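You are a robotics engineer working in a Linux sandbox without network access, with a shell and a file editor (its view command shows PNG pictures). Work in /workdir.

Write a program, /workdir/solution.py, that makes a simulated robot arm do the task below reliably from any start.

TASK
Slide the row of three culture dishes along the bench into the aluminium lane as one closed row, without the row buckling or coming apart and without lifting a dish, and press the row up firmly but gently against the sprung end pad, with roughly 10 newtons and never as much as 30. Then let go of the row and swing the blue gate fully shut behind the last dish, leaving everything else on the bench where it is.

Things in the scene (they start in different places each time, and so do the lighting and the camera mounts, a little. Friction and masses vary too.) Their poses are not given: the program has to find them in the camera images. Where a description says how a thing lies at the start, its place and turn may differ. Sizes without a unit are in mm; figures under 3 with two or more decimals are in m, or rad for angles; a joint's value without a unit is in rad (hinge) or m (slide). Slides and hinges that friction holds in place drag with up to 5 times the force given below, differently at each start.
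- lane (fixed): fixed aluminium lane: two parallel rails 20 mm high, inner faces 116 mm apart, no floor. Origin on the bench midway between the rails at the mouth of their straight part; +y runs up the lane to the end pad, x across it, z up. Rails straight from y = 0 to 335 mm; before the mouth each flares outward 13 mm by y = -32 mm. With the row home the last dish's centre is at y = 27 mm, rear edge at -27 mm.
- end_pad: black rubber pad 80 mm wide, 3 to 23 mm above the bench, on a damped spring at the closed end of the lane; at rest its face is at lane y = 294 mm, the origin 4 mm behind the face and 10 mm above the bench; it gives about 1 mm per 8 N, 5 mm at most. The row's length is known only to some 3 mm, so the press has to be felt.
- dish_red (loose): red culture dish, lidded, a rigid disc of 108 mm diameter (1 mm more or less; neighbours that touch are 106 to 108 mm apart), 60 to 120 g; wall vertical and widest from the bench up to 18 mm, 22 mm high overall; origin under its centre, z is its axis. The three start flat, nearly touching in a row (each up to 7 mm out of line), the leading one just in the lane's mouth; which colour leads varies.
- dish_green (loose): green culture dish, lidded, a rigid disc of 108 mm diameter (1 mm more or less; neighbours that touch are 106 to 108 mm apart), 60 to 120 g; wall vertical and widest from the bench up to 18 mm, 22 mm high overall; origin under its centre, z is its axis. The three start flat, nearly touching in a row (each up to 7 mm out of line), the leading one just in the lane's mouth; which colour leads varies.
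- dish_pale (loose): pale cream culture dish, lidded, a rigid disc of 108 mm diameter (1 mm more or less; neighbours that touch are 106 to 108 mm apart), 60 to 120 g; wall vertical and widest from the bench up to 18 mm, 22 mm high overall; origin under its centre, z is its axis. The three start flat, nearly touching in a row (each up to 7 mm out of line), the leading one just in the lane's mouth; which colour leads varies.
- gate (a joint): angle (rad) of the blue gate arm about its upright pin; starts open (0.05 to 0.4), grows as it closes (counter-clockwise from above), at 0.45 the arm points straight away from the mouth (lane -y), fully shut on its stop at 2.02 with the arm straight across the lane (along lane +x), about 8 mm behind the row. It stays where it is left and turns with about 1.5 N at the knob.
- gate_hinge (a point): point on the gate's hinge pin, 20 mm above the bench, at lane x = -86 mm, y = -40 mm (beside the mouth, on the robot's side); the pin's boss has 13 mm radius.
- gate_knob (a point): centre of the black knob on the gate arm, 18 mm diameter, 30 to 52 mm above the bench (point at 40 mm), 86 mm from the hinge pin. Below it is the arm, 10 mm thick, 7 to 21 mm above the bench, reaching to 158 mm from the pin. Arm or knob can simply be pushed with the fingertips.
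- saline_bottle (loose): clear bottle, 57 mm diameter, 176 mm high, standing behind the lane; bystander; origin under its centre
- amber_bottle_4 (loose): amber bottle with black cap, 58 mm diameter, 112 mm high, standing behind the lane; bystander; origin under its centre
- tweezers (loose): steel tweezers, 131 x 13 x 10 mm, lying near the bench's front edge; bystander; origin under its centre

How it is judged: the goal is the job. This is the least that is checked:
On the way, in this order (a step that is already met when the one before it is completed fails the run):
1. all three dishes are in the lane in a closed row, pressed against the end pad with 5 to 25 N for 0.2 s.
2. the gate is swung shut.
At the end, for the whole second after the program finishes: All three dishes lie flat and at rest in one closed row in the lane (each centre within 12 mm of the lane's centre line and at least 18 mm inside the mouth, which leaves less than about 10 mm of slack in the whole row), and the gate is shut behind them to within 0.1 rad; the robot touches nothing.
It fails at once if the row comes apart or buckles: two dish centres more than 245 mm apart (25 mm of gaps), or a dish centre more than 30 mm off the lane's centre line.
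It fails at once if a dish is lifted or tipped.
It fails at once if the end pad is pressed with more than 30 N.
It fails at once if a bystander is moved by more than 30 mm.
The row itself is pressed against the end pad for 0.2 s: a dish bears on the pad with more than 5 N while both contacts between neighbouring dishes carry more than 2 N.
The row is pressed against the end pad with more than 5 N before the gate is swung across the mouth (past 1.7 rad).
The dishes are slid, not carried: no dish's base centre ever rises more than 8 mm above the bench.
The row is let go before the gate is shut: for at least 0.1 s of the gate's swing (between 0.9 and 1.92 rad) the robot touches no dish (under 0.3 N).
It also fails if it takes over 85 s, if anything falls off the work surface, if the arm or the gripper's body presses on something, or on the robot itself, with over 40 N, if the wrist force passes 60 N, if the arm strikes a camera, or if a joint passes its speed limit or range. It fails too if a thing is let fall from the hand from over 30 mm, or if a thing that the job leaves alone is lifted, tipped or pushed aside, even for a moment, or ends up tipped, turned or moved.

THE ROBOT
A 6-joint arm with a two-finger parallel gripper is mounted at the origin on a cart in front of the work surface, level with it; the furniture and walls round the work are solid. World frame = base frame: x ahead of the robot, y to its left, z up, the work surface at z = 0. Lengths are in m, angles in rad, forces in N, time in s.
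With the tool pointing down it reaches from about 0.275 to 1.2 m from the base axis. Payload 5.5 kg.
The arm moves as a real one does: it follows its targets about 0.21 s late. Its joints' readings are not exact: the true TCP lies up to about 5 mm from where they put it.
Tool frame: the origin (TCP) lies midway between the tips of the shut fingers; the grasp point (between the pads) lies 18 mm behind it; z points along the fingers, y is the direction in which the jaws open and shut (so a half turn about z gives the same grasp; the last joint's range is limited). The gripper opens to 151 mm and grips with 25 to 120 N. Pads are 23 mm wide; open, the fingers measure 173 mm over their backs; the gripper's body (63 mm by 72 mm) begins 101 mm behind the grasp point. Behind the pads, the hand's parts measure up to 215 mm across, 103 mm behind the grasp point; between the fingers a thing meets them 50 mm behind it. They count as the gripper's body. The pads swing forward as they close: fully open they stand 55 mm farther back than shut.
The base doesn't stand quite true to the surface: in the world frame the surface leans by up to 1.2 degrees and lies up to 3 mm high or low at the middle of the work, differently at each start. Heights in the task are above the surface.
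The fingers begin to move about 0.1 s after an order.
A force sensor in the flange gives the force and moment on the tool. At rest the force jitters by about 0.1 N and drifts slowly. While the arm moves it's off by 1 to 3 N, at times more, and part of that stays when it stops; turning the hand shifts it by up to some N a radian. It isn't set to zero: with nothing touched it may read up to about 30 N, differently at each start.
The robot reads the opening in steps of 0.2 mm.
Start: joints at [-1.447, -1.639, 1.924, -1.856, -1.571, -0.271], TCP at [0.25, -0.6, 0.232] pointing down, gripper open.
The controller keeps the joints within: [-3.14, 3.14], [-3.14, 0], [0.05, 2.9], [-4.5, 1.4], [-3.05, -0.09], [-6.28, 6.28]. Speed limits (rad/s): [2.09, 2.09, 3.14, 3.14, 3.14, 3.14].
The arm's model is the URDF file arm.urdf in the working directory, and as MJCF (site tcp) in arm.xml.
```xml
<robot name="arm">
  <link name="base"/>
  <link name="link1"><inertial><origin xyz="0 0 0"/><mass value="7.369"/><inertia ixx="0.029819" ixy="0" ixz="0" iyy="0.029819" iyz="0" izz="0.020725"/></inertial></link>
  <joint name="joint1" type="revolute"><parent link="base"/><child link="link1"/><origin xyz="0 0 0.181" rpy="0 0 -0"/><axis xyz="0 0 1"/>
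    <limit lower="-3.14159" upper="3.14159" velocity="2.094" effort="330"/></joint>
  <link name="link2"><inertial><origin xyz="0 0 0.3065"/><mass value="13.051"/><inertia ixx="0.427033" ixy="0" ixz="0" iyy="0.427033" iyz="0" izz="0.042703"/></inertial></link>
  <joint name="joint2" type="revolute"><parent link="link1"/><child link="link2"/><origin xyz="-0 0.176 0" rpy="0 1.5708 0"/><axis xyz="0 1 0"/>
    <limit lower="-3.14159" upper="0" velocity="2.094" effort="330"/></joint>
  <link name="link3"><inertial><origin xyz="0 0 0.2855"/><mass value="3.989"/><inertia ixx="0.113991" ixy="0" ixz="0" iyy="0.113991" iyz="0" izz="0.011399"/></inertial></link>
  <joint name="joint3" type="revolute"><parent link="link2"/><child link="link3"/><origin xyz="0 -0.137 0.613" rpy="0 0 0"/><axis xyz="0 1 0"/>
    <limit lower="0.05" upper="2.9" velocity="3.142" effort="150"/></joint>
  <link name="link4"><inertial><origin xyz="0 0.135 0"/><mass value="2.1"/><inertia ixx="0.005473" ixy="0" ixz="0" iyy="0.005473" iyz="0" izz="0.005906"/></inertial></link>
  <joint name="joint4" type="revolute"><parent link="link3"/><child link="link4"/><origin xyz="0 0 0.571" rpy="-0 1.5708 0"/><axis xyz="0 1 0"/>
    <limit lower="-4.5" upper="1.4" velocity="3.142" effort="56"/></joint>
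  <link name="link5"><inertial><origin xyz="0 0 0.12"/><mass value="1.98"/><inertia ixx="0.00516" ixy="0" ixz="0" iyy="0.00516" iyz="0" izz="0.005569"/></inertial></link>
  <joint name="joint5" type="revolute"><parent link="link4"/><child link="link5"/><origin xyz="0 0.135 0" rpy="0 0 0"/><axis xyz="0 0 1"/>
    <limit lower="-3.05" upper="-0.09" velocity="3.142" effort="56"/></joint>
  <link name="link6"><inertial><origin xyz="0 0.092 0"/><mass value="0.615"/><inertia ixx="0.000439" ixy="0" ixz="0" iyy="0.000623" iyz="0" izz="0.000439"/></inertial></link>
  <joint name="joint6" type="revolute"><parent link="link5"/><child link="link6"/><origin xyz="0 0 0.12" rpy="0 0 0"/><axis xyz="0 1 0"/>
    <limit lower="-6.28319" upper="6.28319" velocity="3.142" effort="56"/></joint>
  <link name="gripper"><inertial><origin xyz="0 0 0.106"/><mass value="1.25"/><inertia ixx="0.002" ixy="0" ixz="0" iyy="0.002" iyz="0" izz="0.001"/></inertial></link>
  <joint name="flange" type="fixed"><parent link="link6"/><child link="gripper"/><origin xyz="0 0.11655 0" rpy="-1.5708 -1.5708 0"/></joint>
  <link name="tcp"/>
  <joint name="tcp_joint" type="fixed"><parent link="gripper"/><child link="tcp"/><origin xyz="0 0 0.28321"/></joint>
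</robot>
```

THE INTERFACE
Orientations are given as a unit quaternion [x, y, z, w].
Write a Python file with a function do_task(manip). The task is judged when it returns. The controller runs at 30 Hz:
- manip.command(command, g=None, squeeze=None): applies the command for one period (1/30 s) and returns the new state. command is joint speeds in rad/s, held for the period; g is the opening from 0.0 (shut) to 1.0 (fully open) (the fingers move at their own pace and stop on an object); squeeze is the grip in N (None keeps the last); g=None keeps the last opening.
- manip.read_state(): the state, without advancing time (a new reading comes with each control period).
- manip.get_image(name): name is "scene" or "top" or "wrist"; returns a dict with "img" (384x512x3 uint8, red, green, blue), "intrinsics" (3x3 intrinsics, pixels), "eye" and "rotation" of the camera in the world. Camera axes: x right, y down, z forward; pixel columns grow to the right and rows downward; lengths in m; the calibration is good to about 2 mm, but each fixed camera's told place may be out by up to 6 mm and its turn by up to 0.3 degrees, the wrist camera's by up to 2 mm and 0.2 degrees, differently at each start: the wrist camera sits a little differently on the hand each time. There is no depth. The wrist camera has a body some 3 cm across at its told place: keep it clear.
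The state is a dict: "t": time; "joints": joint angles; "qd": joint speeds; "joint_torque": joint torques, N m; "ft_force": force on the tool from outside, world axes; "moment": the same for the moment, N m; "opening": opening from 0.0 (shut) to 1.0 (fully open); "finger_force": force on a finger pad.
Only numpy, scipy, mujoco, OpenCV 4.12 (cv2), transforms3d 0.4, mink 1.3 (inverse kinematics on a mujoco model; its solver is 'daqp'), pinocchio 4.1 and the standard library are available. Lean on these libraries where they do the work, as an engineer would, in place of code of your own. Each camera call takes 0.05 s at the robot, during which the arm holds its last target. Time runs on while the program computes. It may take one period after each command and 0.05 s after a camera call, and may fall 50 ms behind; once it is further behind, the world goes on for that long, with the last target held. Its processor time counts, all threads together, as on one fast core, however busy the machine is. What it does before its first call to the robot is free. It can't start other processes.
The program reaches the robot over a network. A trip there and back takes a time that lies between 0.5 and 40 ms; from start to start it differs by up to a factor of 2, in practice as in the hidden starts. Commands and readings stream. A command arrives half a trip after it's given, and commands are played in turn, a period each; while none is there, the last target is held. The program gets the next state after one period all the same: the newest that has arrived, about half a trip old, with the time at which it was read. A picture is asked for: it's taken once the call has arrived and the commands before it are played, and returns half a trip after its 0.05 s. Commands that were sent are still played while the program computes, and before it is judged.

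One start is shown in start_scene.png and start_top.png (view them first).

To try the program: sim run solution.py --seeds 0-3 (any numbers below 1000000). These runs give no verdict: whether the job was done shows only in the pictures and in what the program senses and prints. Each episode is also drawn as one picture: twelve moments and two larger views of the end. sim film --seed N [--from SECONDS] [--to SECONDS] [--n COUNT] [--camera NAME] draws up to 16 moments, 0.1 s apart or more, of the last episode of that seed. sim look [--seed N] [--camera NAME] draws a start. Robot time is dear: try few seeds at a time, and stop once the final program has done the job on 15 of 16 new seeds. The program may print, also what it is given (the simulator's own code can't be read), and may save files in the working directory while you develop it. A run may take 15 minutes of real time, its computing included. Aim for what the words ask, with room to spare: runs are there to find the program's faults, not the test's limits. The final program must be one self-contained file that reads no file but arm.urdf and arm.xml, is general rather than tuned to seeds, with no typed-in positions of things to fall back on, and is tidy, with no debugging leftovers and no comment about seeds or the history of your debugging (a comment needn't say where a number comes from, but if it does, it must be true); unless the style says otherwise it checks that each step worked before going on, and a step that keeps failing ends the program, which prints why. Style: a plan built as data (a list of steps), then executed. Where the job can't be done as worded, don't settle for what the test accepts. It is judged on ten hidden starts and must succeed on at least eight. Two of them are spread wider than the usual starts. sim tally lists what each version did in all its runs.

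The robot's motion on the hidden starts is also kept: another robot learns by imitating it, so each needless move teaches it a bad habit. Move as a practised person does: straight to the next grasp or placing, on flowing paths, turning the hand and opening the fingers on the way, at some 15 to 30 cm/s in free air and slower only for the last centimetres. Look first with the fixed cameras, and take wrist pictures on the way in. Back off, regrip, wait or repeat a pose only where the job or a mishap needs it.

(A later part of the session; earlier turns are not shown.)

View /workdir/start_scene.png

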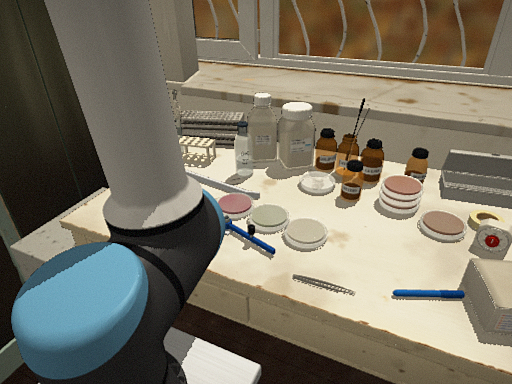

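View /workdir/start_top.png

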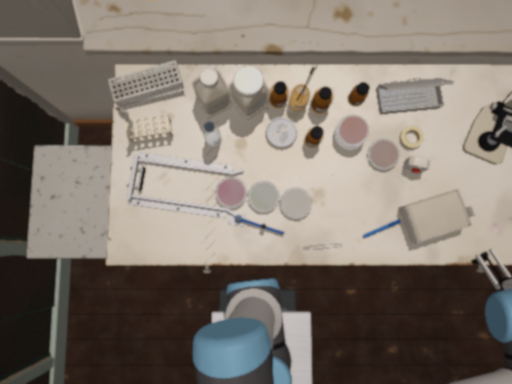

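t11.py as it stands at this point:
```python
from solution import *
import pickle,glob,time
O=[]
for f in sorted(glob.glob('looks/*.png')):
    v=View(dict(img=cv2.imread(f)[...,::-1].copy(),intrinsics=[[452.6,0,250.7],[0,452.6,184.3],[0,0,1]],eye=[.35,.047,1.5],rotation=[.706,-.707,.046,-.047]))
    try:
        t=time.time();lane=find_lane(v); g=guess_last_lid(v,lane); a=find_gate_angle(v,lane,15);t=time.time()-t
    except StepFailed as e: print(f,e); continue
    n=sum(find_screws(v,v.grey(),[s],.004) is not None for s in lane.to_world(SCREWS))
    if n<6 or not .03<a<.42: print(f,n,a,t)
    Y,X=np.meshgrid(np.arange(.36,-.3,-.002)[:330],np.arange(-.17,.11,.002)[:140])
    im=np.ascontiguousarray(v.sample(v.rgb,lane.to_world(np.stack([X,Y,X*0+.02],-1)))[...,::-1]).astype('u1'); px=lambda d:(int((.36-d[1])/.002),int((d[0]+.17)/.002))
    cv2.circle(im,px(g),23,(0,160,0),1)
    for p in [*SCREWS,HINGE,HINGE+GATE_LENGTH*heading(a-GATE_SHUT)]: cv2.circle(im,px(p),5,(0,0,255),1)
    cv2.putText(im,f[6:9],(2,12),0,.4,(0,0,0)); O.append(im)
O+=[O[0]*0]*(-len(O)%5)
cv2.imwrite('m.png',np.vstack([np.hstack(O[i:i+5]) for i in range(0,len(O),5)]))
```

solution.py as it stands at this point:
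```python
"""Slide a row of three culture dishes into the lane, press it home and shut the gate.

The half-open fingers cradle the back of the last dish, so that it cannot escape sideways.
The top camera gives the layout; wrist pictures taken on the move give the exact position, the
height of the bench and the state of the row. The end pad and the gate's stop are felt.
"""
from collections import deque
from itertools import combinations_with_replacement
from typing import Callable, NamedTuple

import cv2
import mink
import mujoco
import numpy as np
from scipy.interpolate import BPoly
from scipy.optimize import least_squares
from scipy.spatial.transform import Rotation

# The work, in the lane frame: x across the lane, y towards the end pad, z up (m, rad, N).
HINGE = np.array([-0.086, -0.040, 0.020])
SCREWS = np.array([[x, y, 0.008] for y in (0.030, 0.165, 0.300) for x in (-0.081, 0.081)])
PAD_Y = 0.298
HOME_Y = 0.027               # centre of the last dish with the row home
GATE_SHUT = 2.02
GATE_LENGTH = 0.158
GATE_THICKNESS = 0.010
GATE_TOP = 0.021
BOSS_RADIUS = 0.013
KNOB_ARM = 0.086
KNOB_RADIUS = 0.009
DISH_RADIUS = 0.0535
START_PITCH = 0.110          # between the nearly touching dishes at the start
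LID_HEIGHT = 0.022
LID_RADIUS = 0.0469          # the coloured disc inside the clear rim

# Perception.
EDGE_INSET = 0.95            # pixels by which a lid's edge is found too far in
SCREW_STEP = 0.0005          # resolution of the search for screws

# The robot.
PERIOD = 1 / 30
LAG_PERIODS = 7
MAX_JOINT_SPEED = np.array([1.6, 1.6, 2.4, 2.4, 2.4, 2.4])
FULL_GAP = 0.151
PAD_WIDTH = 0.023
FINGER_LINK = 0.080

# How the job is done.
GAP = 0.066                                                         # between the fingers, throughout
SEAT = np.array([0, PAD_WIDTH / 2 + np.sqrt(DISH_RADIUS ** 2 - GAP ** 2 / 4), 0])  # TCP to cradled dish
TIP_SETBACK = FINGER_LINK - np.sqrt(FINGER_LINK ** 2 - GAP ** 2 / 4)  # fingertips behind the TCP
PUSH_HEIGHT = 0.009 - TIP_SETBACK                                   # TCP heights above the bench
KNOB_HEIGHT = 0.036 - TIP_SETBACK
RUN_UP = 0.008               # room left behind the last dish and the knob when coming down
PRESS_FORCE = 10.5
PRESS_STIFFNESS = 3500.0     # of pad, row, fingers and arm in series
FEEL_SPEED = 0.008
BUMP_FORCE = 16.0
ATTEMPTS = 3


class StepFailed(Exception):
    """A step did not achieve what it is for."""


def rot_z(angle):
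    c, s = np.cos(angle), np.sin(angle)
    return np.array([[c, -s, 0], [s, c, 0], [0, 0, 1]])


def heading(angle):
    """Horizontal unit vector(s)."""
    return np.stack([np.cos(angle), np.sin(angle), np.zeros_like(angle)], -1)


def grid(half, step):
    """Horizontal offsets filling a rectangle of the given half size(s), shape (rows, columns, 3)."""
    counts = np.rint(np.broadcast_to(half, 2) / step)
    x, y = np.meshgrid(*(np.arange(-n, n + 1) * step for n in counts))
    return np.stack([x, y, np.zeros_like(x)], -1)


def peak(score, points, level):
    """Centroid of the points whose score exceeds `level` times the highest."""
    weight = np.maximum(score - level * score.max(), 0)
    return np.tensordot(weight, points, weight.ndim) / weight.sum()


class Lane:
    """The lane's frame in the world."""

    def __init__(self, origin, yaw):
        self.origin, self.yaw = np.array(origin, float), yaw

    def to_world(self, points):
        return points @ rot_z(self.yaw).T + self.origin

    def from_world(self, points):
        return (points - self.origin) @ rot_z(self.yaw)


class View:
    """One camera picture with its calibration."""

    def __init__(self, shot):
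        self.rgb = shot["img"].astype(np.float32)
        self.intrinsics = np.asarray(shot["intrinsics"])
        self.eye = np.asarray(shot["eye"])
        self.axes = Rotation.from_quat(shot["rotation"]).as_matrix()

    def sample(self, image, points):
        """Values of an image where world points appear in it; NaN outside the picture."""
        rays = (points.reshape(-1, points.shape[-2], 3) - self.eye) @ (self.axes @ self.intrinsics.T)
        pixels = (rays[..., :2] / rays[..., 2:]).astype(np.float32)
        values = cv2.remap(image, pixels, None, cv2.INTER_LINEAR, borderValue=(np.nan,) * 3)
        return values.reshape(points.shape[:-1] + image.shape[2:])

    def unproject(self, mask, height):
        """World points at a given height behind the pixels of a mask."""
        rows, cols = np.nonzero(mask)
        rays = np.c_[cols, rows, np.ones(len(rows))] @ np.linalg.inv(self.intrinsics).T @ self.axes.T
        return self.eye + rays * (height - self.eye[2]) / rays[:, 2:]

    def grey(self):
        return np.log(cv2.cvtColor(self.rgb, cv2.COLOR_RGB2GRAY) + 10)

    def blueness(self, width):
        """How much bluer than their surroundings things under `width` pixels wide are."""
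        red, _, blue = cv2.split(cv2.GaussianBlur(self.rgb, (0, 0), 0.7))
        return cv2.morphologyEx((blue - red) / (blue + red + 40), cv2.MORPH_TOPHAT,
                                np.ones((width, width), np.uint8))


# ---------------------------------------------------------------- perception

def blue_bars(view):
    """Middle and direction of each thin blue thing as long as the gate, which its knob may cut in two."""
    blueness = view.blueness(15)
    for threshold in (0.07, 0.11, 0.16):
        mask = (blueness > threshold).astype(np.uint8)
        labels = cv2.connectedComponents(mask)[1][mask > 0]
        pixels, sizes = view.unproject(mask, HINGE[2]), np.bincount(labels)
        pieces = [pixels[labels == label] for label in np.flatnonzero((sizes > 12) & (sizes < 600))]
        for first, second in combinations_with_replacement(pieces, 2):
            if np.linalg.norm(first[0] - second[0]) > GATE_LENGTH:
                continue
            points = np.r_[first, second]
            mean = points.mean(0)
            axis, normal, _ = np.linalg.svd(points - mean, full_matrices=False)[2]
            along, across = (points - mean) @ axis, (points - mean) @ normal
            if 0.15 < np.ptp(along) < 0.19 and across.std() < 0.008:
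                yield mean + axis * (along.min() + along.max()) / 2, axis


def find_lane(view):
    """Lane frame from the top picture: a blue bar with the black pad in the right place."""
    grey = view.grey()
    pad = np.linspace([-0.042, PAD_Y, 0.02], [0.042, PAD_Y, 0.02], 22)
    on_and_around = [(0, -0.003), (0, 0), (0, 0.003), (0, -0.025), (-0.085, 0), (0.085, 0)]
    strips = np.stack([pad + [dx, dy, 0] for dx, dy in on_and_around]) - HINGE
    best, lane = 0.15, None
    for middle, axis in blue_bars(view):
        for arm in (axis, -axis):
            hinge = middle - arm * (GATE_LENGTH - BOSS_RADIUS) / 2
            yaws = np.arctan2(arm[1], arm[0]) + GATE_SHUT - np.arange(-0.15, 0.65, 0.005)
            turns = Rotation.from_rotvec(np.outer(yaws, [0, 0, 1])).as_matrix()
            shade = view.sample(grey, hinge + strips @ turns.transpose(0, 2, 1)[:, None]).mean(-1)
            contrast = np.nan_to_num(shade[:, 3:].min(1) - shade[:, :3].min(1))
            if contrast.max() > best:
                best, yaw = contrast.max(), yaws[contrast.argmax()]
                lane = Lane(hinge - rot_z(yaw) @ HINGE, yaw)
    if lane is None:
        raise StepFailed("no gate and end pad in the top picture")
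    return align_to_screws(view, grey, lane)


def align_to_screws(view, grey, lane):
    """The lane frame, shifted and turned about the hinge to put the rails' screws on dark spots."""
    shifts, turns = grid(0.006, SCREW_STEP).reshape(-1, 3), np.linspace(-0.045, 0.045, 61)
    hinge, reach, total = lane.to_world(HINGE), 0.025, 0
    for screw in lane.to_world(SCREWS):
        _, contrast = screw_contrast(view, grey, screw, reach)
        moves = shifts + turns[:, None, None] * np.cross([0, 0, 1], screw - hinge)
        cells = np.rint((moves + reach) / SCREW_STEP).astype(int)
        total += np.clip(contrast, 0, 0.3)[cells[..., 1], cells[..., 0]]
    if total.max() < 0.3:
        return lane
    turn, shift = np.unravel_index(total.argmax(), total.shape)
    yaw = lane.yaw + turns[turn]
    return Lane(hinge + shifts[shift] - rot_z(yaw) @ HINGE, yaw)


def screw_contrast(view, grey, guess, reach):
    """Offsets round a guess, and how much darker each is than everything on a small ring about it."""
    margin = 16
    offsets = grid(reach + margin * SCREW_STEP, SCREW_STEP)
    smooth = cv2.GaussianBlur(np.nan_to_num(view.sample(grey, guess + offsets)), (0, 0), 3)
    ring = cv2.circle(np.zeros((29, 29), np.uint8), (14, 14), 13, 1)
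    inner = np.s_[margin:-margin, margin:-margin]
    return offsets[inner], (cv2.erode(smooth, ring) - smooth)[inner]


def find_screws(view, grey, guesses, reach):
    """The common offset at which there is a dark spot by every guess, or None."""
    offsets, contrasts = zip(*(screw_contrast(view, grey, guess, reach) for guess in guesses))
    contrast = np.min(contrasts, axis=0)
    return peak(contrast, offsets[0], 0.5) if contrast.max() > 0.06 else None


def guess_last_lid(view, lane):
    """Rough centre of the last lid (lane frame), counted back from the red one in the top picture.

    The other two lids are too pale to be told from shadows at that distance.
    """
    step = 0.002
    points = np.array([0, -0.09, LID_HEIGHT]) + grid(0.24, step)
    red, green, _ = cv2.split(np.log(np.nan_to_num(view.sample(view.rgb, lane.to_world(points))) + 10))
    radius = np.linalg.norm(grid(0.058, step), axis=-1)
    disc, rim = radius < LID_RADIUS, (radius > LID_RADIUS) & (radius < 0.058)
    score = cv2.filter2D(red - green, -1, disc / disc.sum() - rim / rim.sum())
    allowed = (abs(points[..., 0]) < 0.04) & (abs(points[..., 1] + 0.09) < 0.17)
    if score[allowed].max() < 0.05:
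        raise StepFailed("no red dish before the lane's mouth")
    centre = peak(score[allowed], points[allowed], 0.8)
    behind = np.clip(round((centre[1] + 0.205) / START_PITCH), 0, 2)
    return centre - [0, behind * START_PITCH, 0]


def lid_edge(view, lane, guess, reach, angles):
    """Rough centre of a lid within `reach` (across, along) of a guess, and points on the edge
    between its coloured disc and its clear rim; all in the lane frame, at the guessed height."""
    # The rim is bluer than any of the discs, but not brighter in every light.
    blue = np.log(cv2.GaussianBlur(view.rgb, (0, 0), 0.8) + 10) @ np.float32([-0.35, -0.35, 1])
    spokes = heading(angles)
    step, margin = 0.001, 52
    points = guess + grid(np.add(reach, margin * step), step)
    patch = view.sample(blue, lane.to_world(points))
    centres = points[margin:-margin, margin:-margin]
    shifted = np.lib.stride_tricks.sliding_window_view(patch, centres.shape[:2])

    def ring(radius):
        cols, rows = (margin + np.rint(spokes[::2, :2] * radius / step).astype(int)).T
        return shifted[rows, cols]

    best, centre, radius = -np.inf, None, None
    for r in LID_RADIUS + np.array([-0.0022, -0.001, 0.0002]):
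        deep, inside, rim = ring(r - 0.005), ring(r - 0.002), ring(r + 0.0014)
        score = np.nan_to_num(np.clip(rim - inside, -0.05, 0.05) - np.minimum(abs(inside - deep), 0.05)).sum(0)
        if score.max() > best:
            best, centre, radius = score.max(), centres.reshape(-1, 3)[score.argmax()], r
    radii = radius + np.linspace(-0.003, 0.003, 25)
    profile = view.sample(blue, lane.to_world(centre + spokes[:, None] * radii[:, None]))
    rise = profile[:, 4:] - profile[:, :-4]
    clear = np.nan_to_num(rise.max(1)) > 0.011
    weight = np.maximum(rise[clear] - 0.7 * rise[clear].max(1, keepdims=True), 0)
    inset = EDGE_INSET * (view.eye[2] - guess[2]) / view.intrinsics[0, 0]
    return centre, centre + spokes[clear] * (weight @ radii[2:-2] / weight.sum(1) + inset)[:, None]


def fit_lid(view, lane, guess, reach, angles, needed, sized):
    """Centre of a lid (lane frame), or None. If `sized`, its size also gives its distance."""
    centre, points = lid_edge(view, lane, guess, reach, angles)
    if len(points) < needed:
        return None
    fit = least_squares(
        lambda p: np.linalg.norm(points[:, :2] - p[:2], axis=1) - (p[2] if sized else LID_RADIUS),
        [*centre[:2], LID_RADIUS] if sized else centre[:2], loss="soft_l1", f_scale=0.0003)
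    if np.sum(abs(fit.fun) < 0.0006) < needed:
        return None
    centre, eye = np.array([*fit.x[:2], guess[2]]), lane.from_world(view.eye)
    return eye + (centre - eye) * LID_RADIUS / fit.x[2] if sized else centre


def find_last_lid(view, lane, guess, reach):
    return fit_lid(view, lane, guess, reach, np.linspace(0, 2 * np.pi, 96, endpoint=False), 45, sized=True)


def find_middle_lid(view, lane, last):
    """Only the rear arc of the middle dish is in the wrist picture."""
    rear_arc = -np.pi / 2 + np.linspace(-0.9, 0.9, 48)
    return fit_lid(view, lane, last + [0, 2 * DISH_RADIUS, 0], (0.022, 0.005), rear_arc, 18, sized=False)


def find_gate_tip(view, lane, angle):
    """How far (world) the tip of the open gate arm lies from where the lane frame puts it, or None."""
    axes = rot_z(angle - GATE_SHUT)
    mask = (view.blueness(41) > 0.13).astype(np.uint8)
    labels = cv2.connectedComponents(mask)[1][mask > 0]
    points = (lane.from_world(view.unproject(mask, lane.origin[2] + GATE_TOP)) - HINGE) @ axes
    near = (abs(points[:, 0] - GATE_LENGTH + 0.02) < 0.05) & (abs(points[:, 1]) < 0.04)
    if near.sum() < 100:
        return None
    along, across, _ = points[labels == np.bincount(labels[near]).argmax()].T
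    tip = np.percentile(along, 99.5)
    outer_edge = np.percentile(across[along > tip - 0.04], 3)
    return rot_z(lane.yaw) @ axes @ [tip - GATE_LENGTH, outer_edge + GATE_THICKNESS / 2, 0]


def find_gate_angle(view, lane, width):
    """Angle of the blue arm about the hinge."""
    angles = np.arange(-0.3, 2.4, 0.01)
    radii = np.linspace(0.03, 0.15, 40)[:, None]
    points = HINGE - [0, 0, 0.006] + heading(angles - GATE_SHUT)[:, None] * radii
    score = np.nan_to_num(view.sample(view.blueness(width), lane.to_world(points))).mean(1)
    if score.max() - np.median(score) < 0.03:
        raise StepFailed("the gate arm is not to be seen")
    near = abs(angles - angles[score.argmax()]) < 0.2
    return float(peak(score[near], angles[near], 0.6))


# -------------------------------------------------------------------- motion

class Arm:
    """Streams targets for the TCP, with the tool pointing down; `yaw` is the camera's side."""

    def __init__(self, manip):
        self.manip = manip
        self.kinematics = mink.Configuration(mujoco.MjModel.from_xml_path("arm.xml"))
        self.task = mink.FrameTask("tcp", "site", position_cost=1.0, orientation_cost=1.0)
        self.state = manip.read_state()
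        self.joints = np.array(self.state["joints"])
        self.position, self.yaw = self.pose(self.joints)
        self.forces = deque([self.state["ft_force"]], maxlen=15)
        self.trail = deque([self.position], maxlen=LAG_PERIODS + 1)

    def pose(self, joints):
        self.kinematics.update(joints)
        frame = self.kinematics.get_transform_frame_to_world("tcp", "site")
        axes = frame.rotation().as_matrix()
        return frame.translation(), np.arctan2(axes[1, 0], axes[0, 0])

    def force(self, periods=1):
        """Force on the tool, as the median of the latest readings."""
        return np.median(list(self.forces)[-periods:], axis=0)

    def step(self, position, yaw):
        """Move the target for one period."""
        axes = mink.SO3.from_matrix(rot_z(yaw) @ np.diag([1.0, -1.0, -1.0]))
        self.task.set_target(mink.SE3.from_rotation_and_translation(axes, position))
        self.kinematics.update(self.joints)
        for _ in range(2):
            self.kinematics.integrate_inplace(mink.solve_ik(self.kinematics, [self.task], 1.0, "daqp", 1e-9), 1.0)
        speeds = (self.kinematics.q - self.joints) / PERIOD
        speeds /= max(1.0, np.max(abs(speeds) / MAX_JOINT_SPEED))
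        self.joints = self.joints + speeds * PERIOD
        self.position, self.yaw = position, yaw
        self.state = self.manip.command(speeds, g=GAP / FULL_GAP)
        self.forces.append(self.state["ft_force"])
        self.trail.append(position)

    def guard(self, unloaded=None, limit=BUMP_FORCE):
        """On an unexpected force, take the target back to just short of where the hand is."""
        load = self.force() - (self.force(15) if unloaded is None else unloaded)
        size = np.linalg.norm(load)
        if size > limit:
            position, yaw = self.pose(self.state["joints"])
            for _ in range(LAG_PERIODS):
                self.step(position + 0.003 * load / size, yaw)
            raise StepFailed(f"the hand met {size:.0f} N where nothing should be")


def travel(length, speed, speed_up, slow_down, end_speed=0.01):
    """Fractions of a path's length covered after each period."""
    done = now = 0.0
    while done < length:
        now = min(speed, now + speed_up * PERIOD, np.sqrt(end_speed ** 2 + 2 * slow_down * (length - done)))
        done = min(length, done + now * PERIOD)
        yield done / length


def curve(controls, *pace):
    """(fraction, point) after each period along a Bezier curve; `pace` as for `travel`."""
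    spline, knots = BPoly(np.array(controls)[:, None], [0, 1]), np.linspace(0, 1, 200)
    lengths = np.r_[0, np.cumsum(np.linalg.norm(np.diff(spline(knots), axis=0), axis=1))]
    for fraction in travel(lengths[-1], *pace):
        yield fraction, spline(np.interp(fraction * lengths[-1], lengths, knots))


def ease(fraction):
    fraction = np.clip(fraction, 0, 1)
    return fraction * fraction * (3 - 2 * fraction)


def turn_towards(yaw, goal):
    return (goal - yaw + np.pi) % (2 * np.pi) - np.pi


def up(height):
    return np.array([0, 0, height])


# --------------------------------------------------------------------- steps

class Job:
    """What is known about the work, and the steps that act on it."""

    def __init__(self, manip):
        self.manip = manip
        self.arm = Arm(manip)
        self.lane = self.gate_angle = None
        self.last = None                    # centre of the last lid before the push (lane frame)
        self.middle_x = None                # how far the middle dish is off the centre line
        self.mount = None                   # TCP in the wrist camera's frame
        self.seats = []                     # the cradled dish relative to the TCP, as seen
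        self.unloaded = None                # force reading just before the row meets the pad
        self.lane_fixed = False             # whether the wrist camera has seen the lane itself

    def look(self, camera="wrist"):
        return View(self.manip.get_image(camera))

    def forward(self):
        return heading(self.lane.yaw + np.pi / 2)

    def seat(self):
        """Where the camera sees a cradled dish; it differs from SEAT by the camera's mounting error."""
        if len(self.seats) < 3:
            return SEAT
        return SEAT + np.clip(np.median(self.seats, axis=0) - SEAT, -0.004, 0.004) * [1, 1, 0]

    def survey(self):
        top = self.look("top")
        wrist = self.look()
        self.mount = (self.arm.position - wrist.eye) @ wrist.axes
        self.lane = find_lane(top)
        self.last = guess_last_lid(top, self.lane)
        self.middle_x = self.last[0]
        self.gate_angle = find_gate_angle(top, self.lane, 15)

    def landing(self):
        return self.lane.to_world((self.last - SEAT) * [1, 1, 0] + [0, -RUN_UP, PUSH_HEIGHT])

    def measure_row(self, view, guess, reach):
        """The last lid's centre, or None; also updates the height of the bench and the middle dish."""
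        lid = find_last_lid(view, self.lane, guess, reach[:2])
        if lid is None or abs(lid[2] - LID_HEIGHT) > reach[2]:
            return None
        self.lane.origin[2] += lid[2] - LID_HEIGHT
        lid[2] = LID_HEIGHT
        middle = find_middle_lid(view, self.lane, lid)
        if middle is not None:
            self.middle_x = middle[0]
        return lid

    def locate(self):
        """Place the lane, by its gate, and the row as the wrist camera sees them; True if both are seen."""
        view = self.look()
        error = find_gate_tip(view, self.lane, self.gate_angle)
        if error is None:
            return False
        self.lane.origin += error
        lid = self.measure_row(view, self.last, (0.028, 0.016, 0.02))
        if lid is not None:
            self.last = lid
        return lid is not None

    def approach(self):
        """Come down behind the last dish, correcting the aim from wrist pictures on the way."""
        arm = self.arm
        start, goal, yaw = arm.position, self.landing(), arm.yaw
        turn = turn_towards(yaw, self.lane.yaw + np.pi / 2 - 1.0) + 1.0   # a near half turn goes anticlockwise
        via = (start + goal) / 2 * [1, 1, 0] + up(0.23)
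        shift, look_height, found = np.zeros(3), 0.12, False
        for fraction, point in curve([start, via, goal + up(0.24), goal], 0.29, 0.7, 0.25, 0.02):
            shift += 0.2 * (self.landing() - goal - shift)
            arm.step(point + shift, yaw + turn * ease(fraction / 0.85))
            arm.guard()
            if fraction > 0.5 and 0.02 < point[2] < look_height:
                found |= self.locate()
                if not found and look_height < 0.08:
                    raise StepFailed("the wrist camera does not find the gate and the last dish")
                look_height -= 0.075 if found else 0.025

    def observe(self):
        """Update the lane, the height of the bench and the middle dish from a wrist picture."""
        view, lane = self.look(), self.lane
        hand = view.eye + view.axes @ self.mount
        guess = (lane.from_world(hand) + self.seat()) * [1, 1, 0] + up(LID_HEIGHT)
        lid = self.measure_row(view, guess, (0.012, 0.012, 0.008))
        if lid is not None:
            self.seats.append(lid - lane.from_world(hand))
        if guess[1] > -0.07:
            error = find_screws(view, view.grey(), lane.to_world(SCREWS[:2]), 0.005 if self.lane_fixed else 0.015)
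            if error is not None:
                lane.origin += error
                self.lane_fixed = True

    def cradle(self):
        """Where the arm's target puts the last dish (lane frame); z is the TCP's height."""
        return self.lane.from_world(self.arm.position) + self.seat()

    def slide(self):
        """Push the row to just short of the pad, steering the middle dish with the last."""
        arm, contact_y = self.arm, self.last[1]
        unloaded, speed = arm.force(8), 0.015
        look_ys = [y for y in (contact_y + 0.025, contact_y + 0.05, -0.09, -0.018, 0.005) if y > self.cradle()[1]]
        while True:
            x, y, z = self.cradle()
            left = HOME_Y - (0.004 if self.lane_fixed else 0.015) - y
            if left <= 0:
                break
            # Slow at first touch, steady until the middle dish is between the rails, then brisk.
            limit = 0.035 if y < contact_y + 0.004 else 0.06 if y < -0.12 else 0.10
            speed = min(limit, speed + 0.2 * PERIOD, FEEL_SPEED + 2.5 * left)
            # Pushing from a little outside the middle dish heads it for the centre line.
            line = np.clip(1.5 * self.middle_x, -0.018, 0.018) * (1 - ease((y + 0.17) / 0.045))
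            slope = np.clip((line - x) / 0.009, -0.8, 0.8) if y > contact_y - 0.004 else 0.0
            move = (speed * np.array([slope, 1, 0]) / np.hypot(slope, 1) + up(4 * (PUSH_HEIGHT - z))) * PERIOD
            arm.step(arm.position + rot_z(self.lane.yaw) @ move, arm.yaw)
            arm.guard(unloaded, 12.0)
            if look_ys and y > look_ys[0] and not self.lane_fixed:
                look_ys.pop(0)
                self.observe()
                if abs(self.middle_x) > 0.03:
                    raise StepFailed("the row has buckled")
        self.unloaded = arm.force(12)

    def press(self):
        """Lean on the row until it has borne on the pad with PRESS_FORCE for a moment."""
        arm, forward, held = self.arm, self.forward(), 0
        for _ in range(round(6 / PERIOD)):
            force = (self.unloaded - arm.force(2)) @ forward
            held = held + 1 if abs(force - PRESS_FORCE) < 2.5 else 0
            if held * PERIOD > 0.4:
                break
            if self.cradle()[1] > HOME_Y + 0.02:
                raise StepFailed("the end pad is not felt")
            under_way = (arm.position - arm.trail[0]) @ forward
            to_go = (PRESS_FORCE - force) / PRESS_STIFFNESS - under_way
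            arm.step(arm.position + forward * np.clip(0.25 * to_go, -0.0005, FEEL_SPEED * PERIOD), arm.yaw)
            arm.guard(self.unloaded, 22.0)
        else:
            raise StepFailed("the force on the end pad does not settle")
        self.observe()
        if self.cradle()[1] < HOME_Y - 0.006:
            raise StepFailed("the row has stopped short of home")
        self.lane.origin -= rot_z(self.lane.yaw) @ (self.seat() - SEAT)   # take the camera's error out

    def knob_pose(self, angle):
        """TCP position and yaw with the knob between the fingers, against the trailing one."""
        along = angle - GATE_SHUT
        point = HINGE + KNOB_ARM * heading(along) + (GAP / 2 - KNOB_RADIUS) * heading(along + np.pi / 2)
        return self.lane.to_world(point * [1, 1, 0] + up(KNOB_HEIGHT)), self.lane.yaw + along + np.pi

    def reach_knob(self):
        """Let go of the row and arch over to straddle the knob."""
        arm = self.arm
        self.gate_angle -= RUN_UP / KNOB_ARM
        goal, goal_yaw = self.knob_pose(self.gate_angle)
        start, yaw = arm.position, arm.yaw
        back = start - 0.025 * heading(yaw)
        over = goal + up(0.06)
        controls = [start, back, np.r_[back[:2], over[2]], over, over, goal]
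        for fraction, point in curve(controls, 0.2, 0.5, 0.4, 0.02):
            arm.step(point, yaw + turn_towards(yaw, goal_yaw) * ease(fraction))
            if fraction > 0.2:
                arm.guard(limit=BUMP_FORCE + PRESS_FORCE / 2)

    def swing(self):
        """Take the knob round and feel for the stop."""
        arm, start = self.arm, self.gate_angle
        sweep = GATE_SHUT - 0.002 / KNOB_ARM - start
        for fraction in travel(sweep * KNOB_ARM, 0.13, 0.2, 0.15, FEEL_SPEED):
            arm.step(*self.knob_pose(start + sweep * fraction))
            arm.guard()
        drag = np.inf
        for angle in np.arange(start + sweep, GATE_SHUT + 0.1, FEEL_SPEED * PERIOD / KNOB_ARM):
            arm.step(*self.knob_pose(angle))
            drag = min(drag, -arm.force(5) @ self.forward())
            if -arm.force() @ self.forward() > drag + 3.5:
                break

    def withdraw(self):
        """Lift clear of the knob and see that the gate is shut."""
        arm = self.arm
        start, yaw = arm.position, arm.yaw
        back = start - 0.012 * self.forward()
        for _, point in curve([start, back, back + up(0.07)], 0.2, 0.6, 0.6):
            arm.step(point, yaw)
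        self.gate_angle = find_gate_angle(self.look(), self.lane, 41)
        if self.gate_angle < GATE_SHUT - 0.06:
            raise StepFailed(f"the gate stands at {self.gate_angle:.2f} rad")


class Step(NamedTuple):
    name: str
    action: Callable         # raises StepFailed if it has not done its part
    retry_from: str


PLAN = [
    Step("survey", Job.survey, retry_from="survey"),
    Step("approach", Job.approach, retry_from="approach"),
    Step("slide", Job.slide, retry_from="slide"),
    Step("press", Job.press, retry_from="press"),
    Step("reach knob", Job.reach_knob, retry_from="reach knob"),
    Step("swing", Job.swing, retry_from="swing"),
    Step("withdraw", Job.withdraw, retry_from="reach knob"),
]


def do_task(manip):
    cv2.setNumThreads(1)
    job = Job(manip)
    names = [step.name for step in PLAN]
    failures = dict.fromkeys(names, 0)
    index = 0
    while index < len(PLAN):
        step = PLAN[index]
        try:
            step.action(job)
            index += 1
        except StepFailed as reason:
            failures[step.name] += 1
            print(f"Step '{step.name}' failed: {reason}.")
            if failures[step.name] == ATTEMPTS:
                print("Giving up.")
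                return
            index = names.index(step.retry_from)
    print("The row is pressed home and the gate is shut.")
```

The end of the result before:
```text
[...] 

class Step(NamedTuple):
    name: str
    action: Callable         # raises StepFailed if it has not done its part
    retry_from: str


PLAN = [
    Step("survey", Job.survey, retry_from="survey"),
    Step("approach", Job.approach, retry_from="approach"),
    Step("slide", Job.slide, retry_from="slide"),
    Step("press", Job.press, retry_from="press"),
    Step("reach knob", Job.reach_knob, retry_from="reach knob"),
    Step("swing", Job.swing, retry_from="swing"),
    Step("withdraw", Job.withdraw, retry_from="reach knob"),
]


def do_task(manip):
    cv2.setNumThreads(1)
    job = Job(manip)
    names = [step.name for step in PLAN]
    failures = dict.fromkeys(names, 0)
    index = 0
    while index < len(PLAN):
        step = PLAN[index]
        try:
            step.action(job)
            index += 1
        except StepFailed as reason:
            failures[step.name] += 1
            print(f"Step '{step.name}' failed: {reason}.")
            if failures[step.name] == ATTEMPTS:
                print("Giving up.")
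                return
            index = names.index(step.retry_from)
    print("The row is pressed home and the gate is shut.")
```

```bash
cd /workdir; python - <<'E'
s=open('solution.py').read()
def rep(a,b):
    global s
    assert s.count(a)==1,a
    s=s.replace(a,b)
rep("""            arm.step(*self.knob_pose(start + sweep * fraction))
""","""            arm.step(*self.knob_pose(start + sweep * fraction))
            self.gate_angle = start + max(0.0, sweep * fraction - 0.3)     # at least, as the arm lags
""")
rep('Step("swing", Job.swing, retry_from="swing")','Step("swing", Job.swing, retry_from="reach knob")')
rep("HOME_Y = 0.027 ","MOUTH_Y = 0.015              # centre of the leading dish when it is just in the mouth\nHOME_Y = 0.027 ")
rep("np.clip(round((centre[1] + 0.205) / START_PITCH), 0, 2)","2 - np.clip(round((MOUTH_Y - centre[1]) / START_PITCH), 0, 2)")
rep("for x in (-0.081, 0.081)])","for x in (-0.081, 0.081)])  # on the rails")
rep('''        """The last lid's centre, or None; also updates the height of the bench and the middle dish."""''','''        """The last lid's centre, if within `reach` (x, y, z) of the guess; updates bench height and middle dish."""''')
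rep("    def survey(self):\n",'    def survey(self):\n        """Find the lane, the row and the gate before moving."""\n')
rep("    def landing(self):\n",'    def landing(self):\n        """TCP position just behind the last dish."""\n')
open('solution.py','w').write(s)
E
python t11.py; sim run solution.py --seeds 5000-5007 | grep -v printed
```

```text
looks/123.png 4 0.34658560219642826 0.09972357749938965
looks/131.png 5 0.10329921549419789 0.09582376480102539
looks/132.png 5 0.3967193824375114 0.09575963020324707
looks/146.png 3 0.269330104733313 0.11514091491699219
seed 5000: ran (14.61 s)
  peaks (forces smoothed over 0.04 s; joint_speed as a share of its limit): {'wrist_N': 12.66, 'joint_speed': 0.61}
    The row is pressed home and the gate is shut.
seed 5001: ran (14.77 s)
  peaks (forces smoothed over 0.04 s; joint_speed as a share of its limit): {'wrist_N': 14.05, 'joint_speed': 0.5}
    The row is pressed home and the gate is shut.
seed 5002: ran (14.74 s)
  peaks (forces smoothed over 0.04 s; joint_speed as a share of its limit): {'wrist_N': 10.64, 'joint_speed': 0.54}
    The row is pressed home and the gate is shut.
seed 5003: ran (14.54 s)
  peaks (forces smoothed over 0.04 s; joint_speed as a share of its limit): {'wrist_N': 13.51, 'joint_speed': 0.68}
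    The row is pressed home and the gate is shut.
seed 5004: ran (14.81 s)
  peaks (forces smoothed over 0.04 s; joint_speed as a share of its limit): {'wrist_N': 12.84, 'joint_speed': 0.61}
    The row is pressed home and the gate is shut.
seed 5005: ran (14.67 s)
  peaks (forces smoothed over 0.04 s; joint_speed as a share of its limit): {'wrist_N': 11.03, 'joint_speed': 0.55}
    The row is pressed home and the gate is shut.
seed 5006: ran (14.31 s)
  peaks (forces smoothed over 0.04 s; joint_speed as a share of its limit): {'wrist_N': 13.3, 'joint_speed': 0.63}
    The row is pressed home and the gate is shut.
seed 5007: ran (14.91 s)
  peaks (forces smoothed over 0.04 s; joint_speed as a share of its limit): {'wrist_N': 15.37, 'joint_speed': 0.6}
    The row is pressed home and the gate is shut.
seed 5000 drawn, picture: /workdir/pics/film_56_5000.png
seed 5001 drawn, picture: /workdir/pics/film_56_5001.png
seed 5002 drawn, picture: /workdir/pics/film_56_5002.png
seed 5003 drawn, picture: /workdir/pics/film_56_5003.png
seed 5004 drawn, picture: /workdir/pics/film_56_5004.png
seed 5005 drawn, picture: /workdir/pics/film_56_5005.png
seed 5006 drawn, picture: /workdir/pics/film_56_5006.png
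seed 5007 drawn, picture: /workdir/pics/film_56_5007.png
8 run
```

```bash
cd /workdir; sim tally | tail -15; ls pics | grep _50; md5sum solution.py
```

```text
version 1, grab.py: 14 runs, on seeds 0-13; peak wrist force 0 N, highest fall 0 mm, largest shift of a thing to be left alone 0 mm
version 2, dev1.py: 1 runs, on seeds 0; peak wrist force 41 N, highest fall 0 mm, largest shift of a thing to be left alone 0 mm
version 3, dev2.py: 9 runs, on seeds 1-4,7-11; peak wrist force 2 N, highest fall 0 mm, largest shift of a thing to be left alone 0 mm
version 4, dev.py: 2 runs, on seeds 2-3; peak wrist force 11 N, highest fall 0 mm, largest shift of a thing to be left alone 0 mm
version 5, dev.py: 4 runs, on seeds 5,11-13; peak wrist force 14 N, highest fall 0 mm, largest shift of a thing to be left alone 0 mm
version 6, dev.py: 6 runs, on seeds 20-25; peak wrist force 23 N, highest fall 0 mm, largest shift of a thing to be left alone 0 mm
version 7, dev.py: 6 runs, on seeds 25,117,123,140,151,154; peak wrist force 14 N, highest fall 0 mm, largest shift of a thing to be left alone 0 mm
version 8, dev.py: 6 runs, on seeds 110-111,135,140,154,156; peak wrist force 14 N, highest fall 0 mm, largest shift of a thing to be left alone 0 mm
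version 9, solution.py as it stands: 8 runs, on seeds 5000-5007; peak wrist force 15 N, highest fall 0 mm, largest shift of a thing to be left alone 0 mm
film_56_5000.png
film_56_5001.png
film_56_5002.png
film_56_5003.png
film_56_5004.png
film_56_5005.png
film_56_5006.png
film_56_5007.png
321798fe57120375598455862d58597e  solution.py
```

```bash
cd /workdir; sim run solution.py --seeds 5008-5015 | grep -vE "printed|drawn"; sim tally | tail -1; python -c "
import cv2,glob,numpy as np
F=sorted(glob.glob('pics/film_*_50[01][0-9].png'),key=lambda f:f[-8:]);O=[]
for f in F:
    a=cv2.resize(cv2.imread(f)[675:],None,fx=.75,fy=.75,interpolation=cv2.INTER_AREA)[:250]; cv2.putText(a,f[-8:-4],(5,40),0,.7,(0,0,255),2); O.append(a)
print(len(O));cv2.imwrite('m.png',np.vstack([np.hstack(O[i:i+2]) for i in range(0,16,2)]))"
```

View /workdir/m.png

```text
seed 5008: ran (14.64 s)
  peaks (forces smoothed over 0.04 s; joint_speed as a share of its limit): {'wrist_N': 12.74, 'joint_speed': 0.66}
    The row is pressed home and the gate is shut.
seed 5009: ran (14.91 s)
  peaks (forces smoothed over 0.04 s; joint_speed as a share of its limit): {'wrist_N': 11.7, 'joint_speed': 0.55}
    The row is pressed home and the gate is shut.
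seed 5010: ran (14.71 s)
  peaks (forces smoothed over 0.04 s; joint_speed as a share of its limit): {'wrist_N': 14.19, 'joint_speed': 0.65}
    The row is pressed home and the gate is shut.
seed 5011: ran (14.71 s)
  peaks (forces smoothed over 0.04 s; joint_speed as a share of its limit): {'wrist_N': 11.0, 'joint_speed': 0.55}
    The row is pressed home and the gate is shut.
seed 5012: ran (14.67 s)
  peaks (forces smoothed over 0.04 s; joint_speed as a share of its limit): {'wrist_N': 10.18, 'joint_speed': 0.61}
    The row is pressed home and the gate is shut.
seed 5013: ran (14.64 s)
  peaks (forces smoothed over 0.04 s; joint_speed as a share of its limit): {'wrist_N': 10.83, 'joint_speed': 0.57}
    The row is pressed home and the gate is shut.
seed 5014: ran (14.61 s)
  peaks (forces smoothed over 0.04 s; joint_speed as a share of its limit): {'wrist_N': 10.58, 'joint_speed': 0.54}
    The row is pressed home and the gate is shut.
seed 5015: ran (14.24 s)
  peaks (forces smoothed over 0.04 s; joint_speed as a share of its limit): {'wrist_N': 12.33, 'joint_speed': 0.72}
    The row is pressed home and the gate is shut.
8 run
version 9, solution.py as it stands: 16 runs, on seeds 5000-5015; peak wrist force 15 N, highest fall 0 mm, largest shift of a thing to be left alone 0 mm
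16
```

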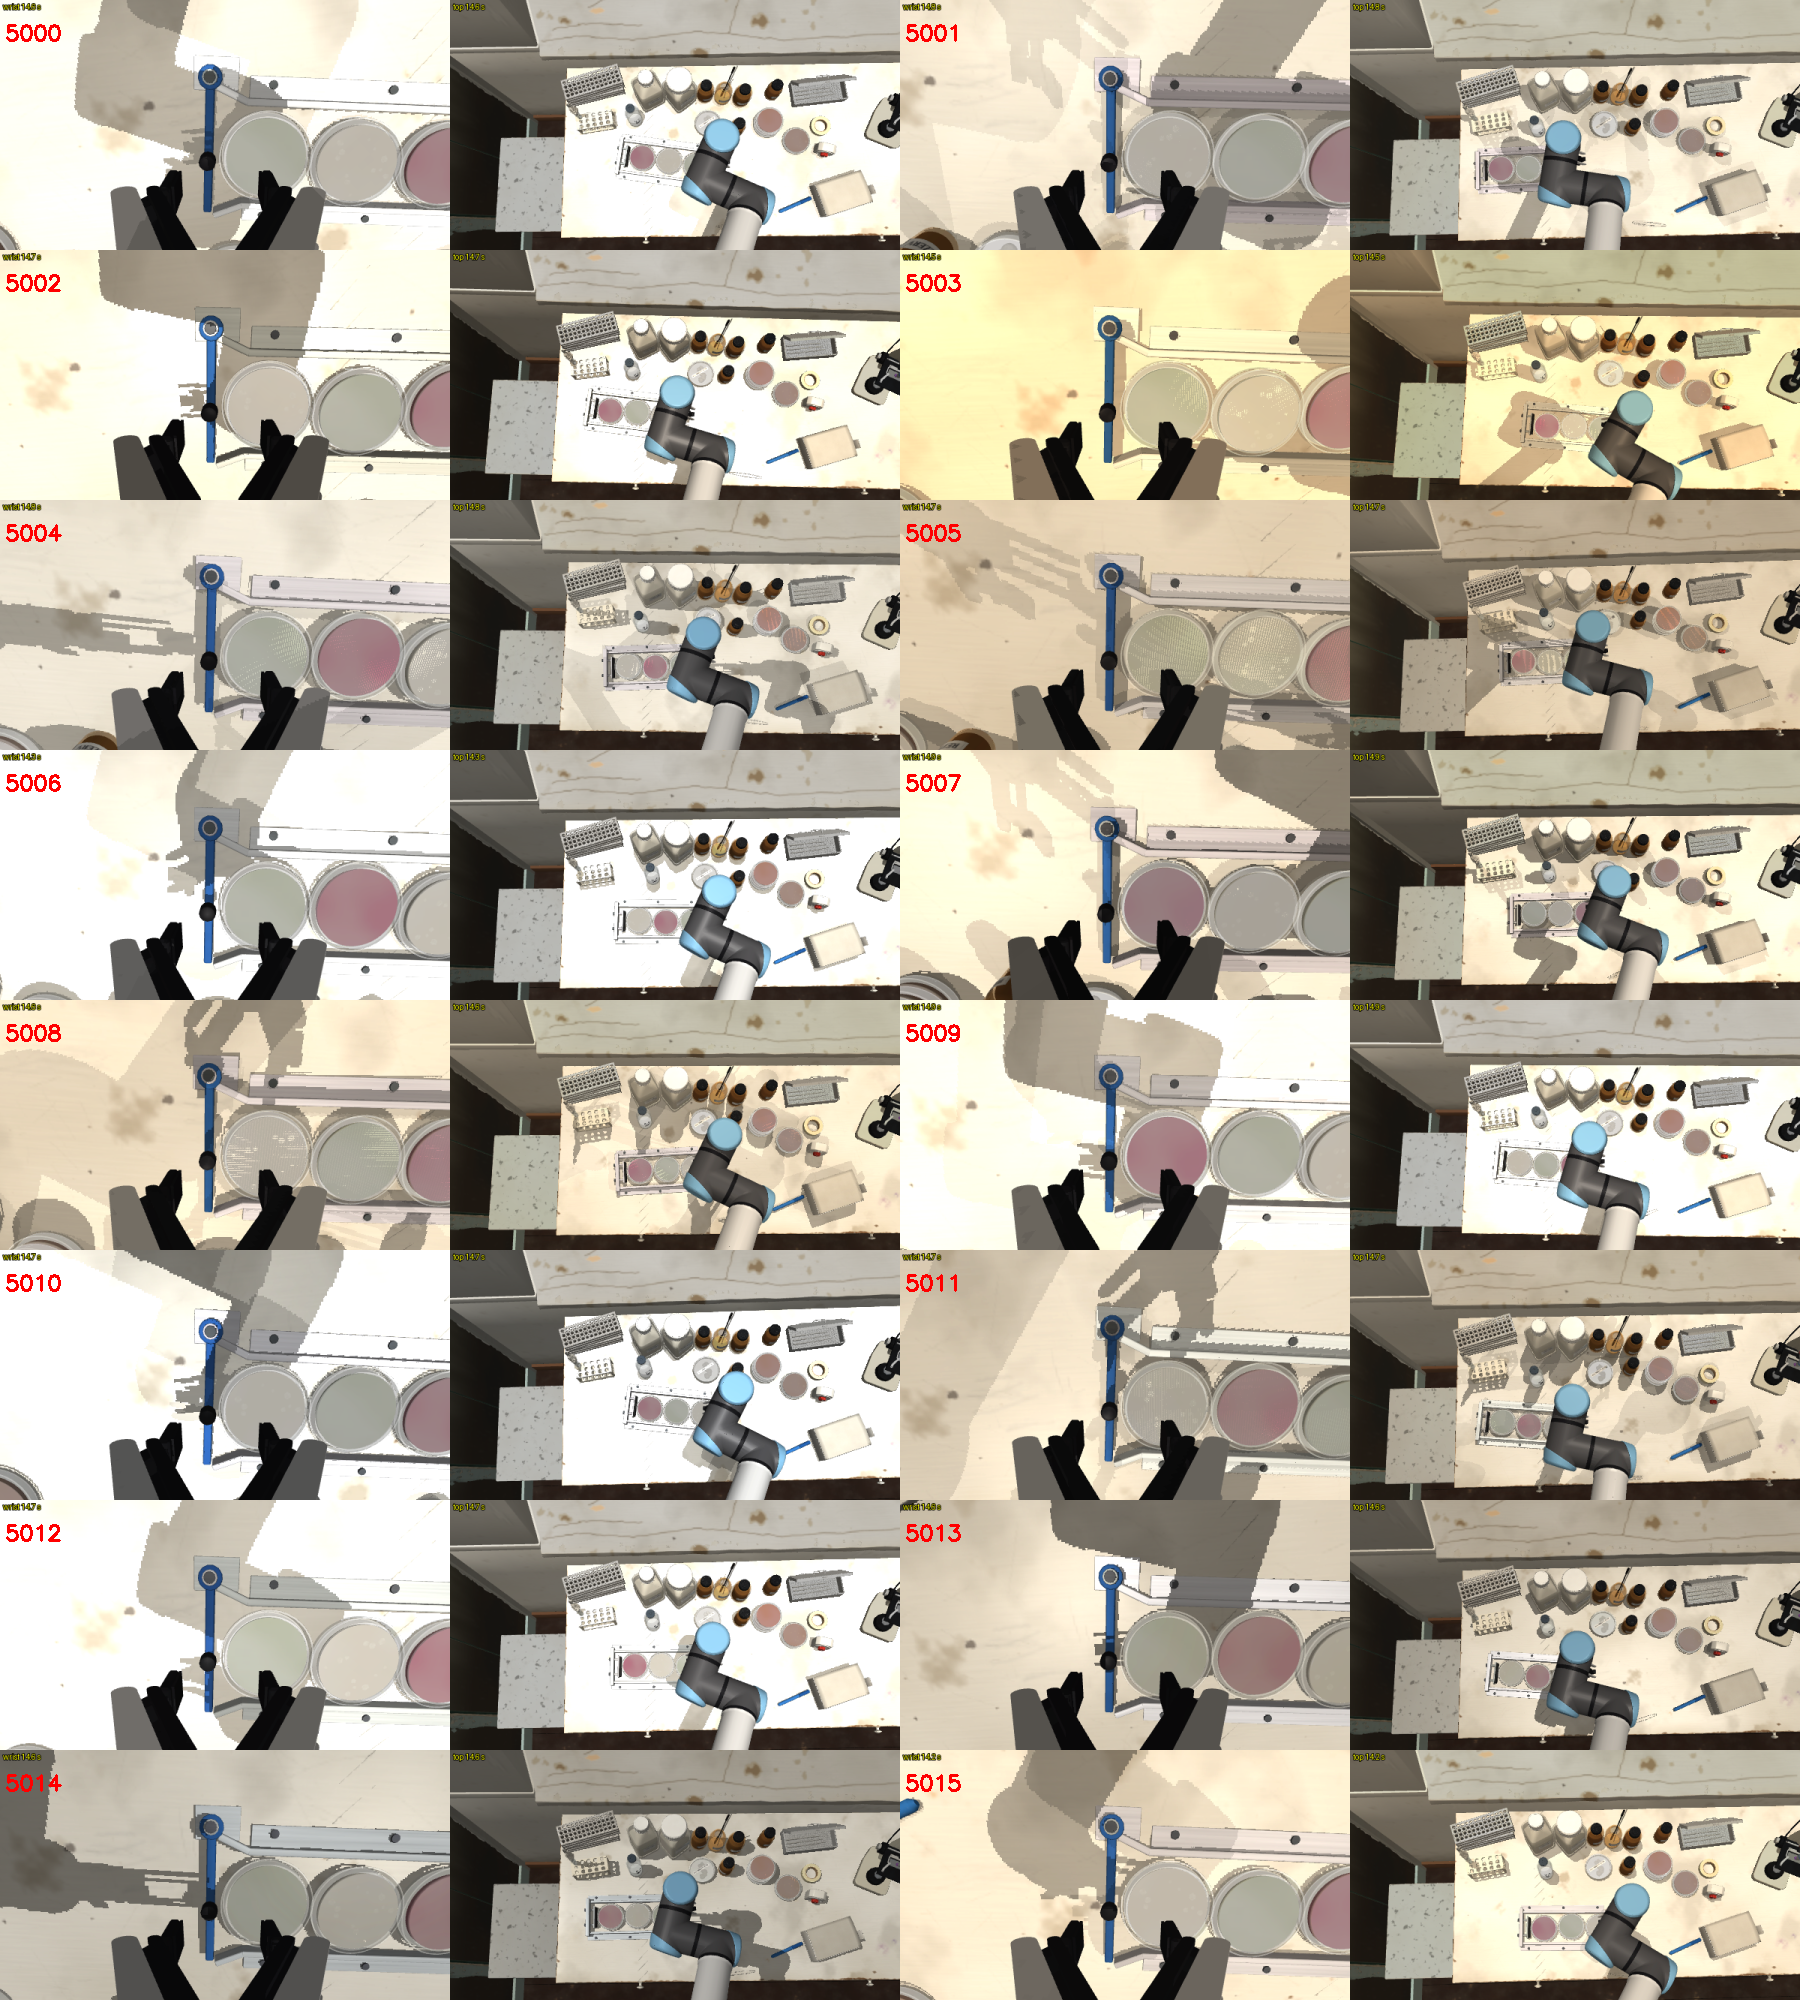

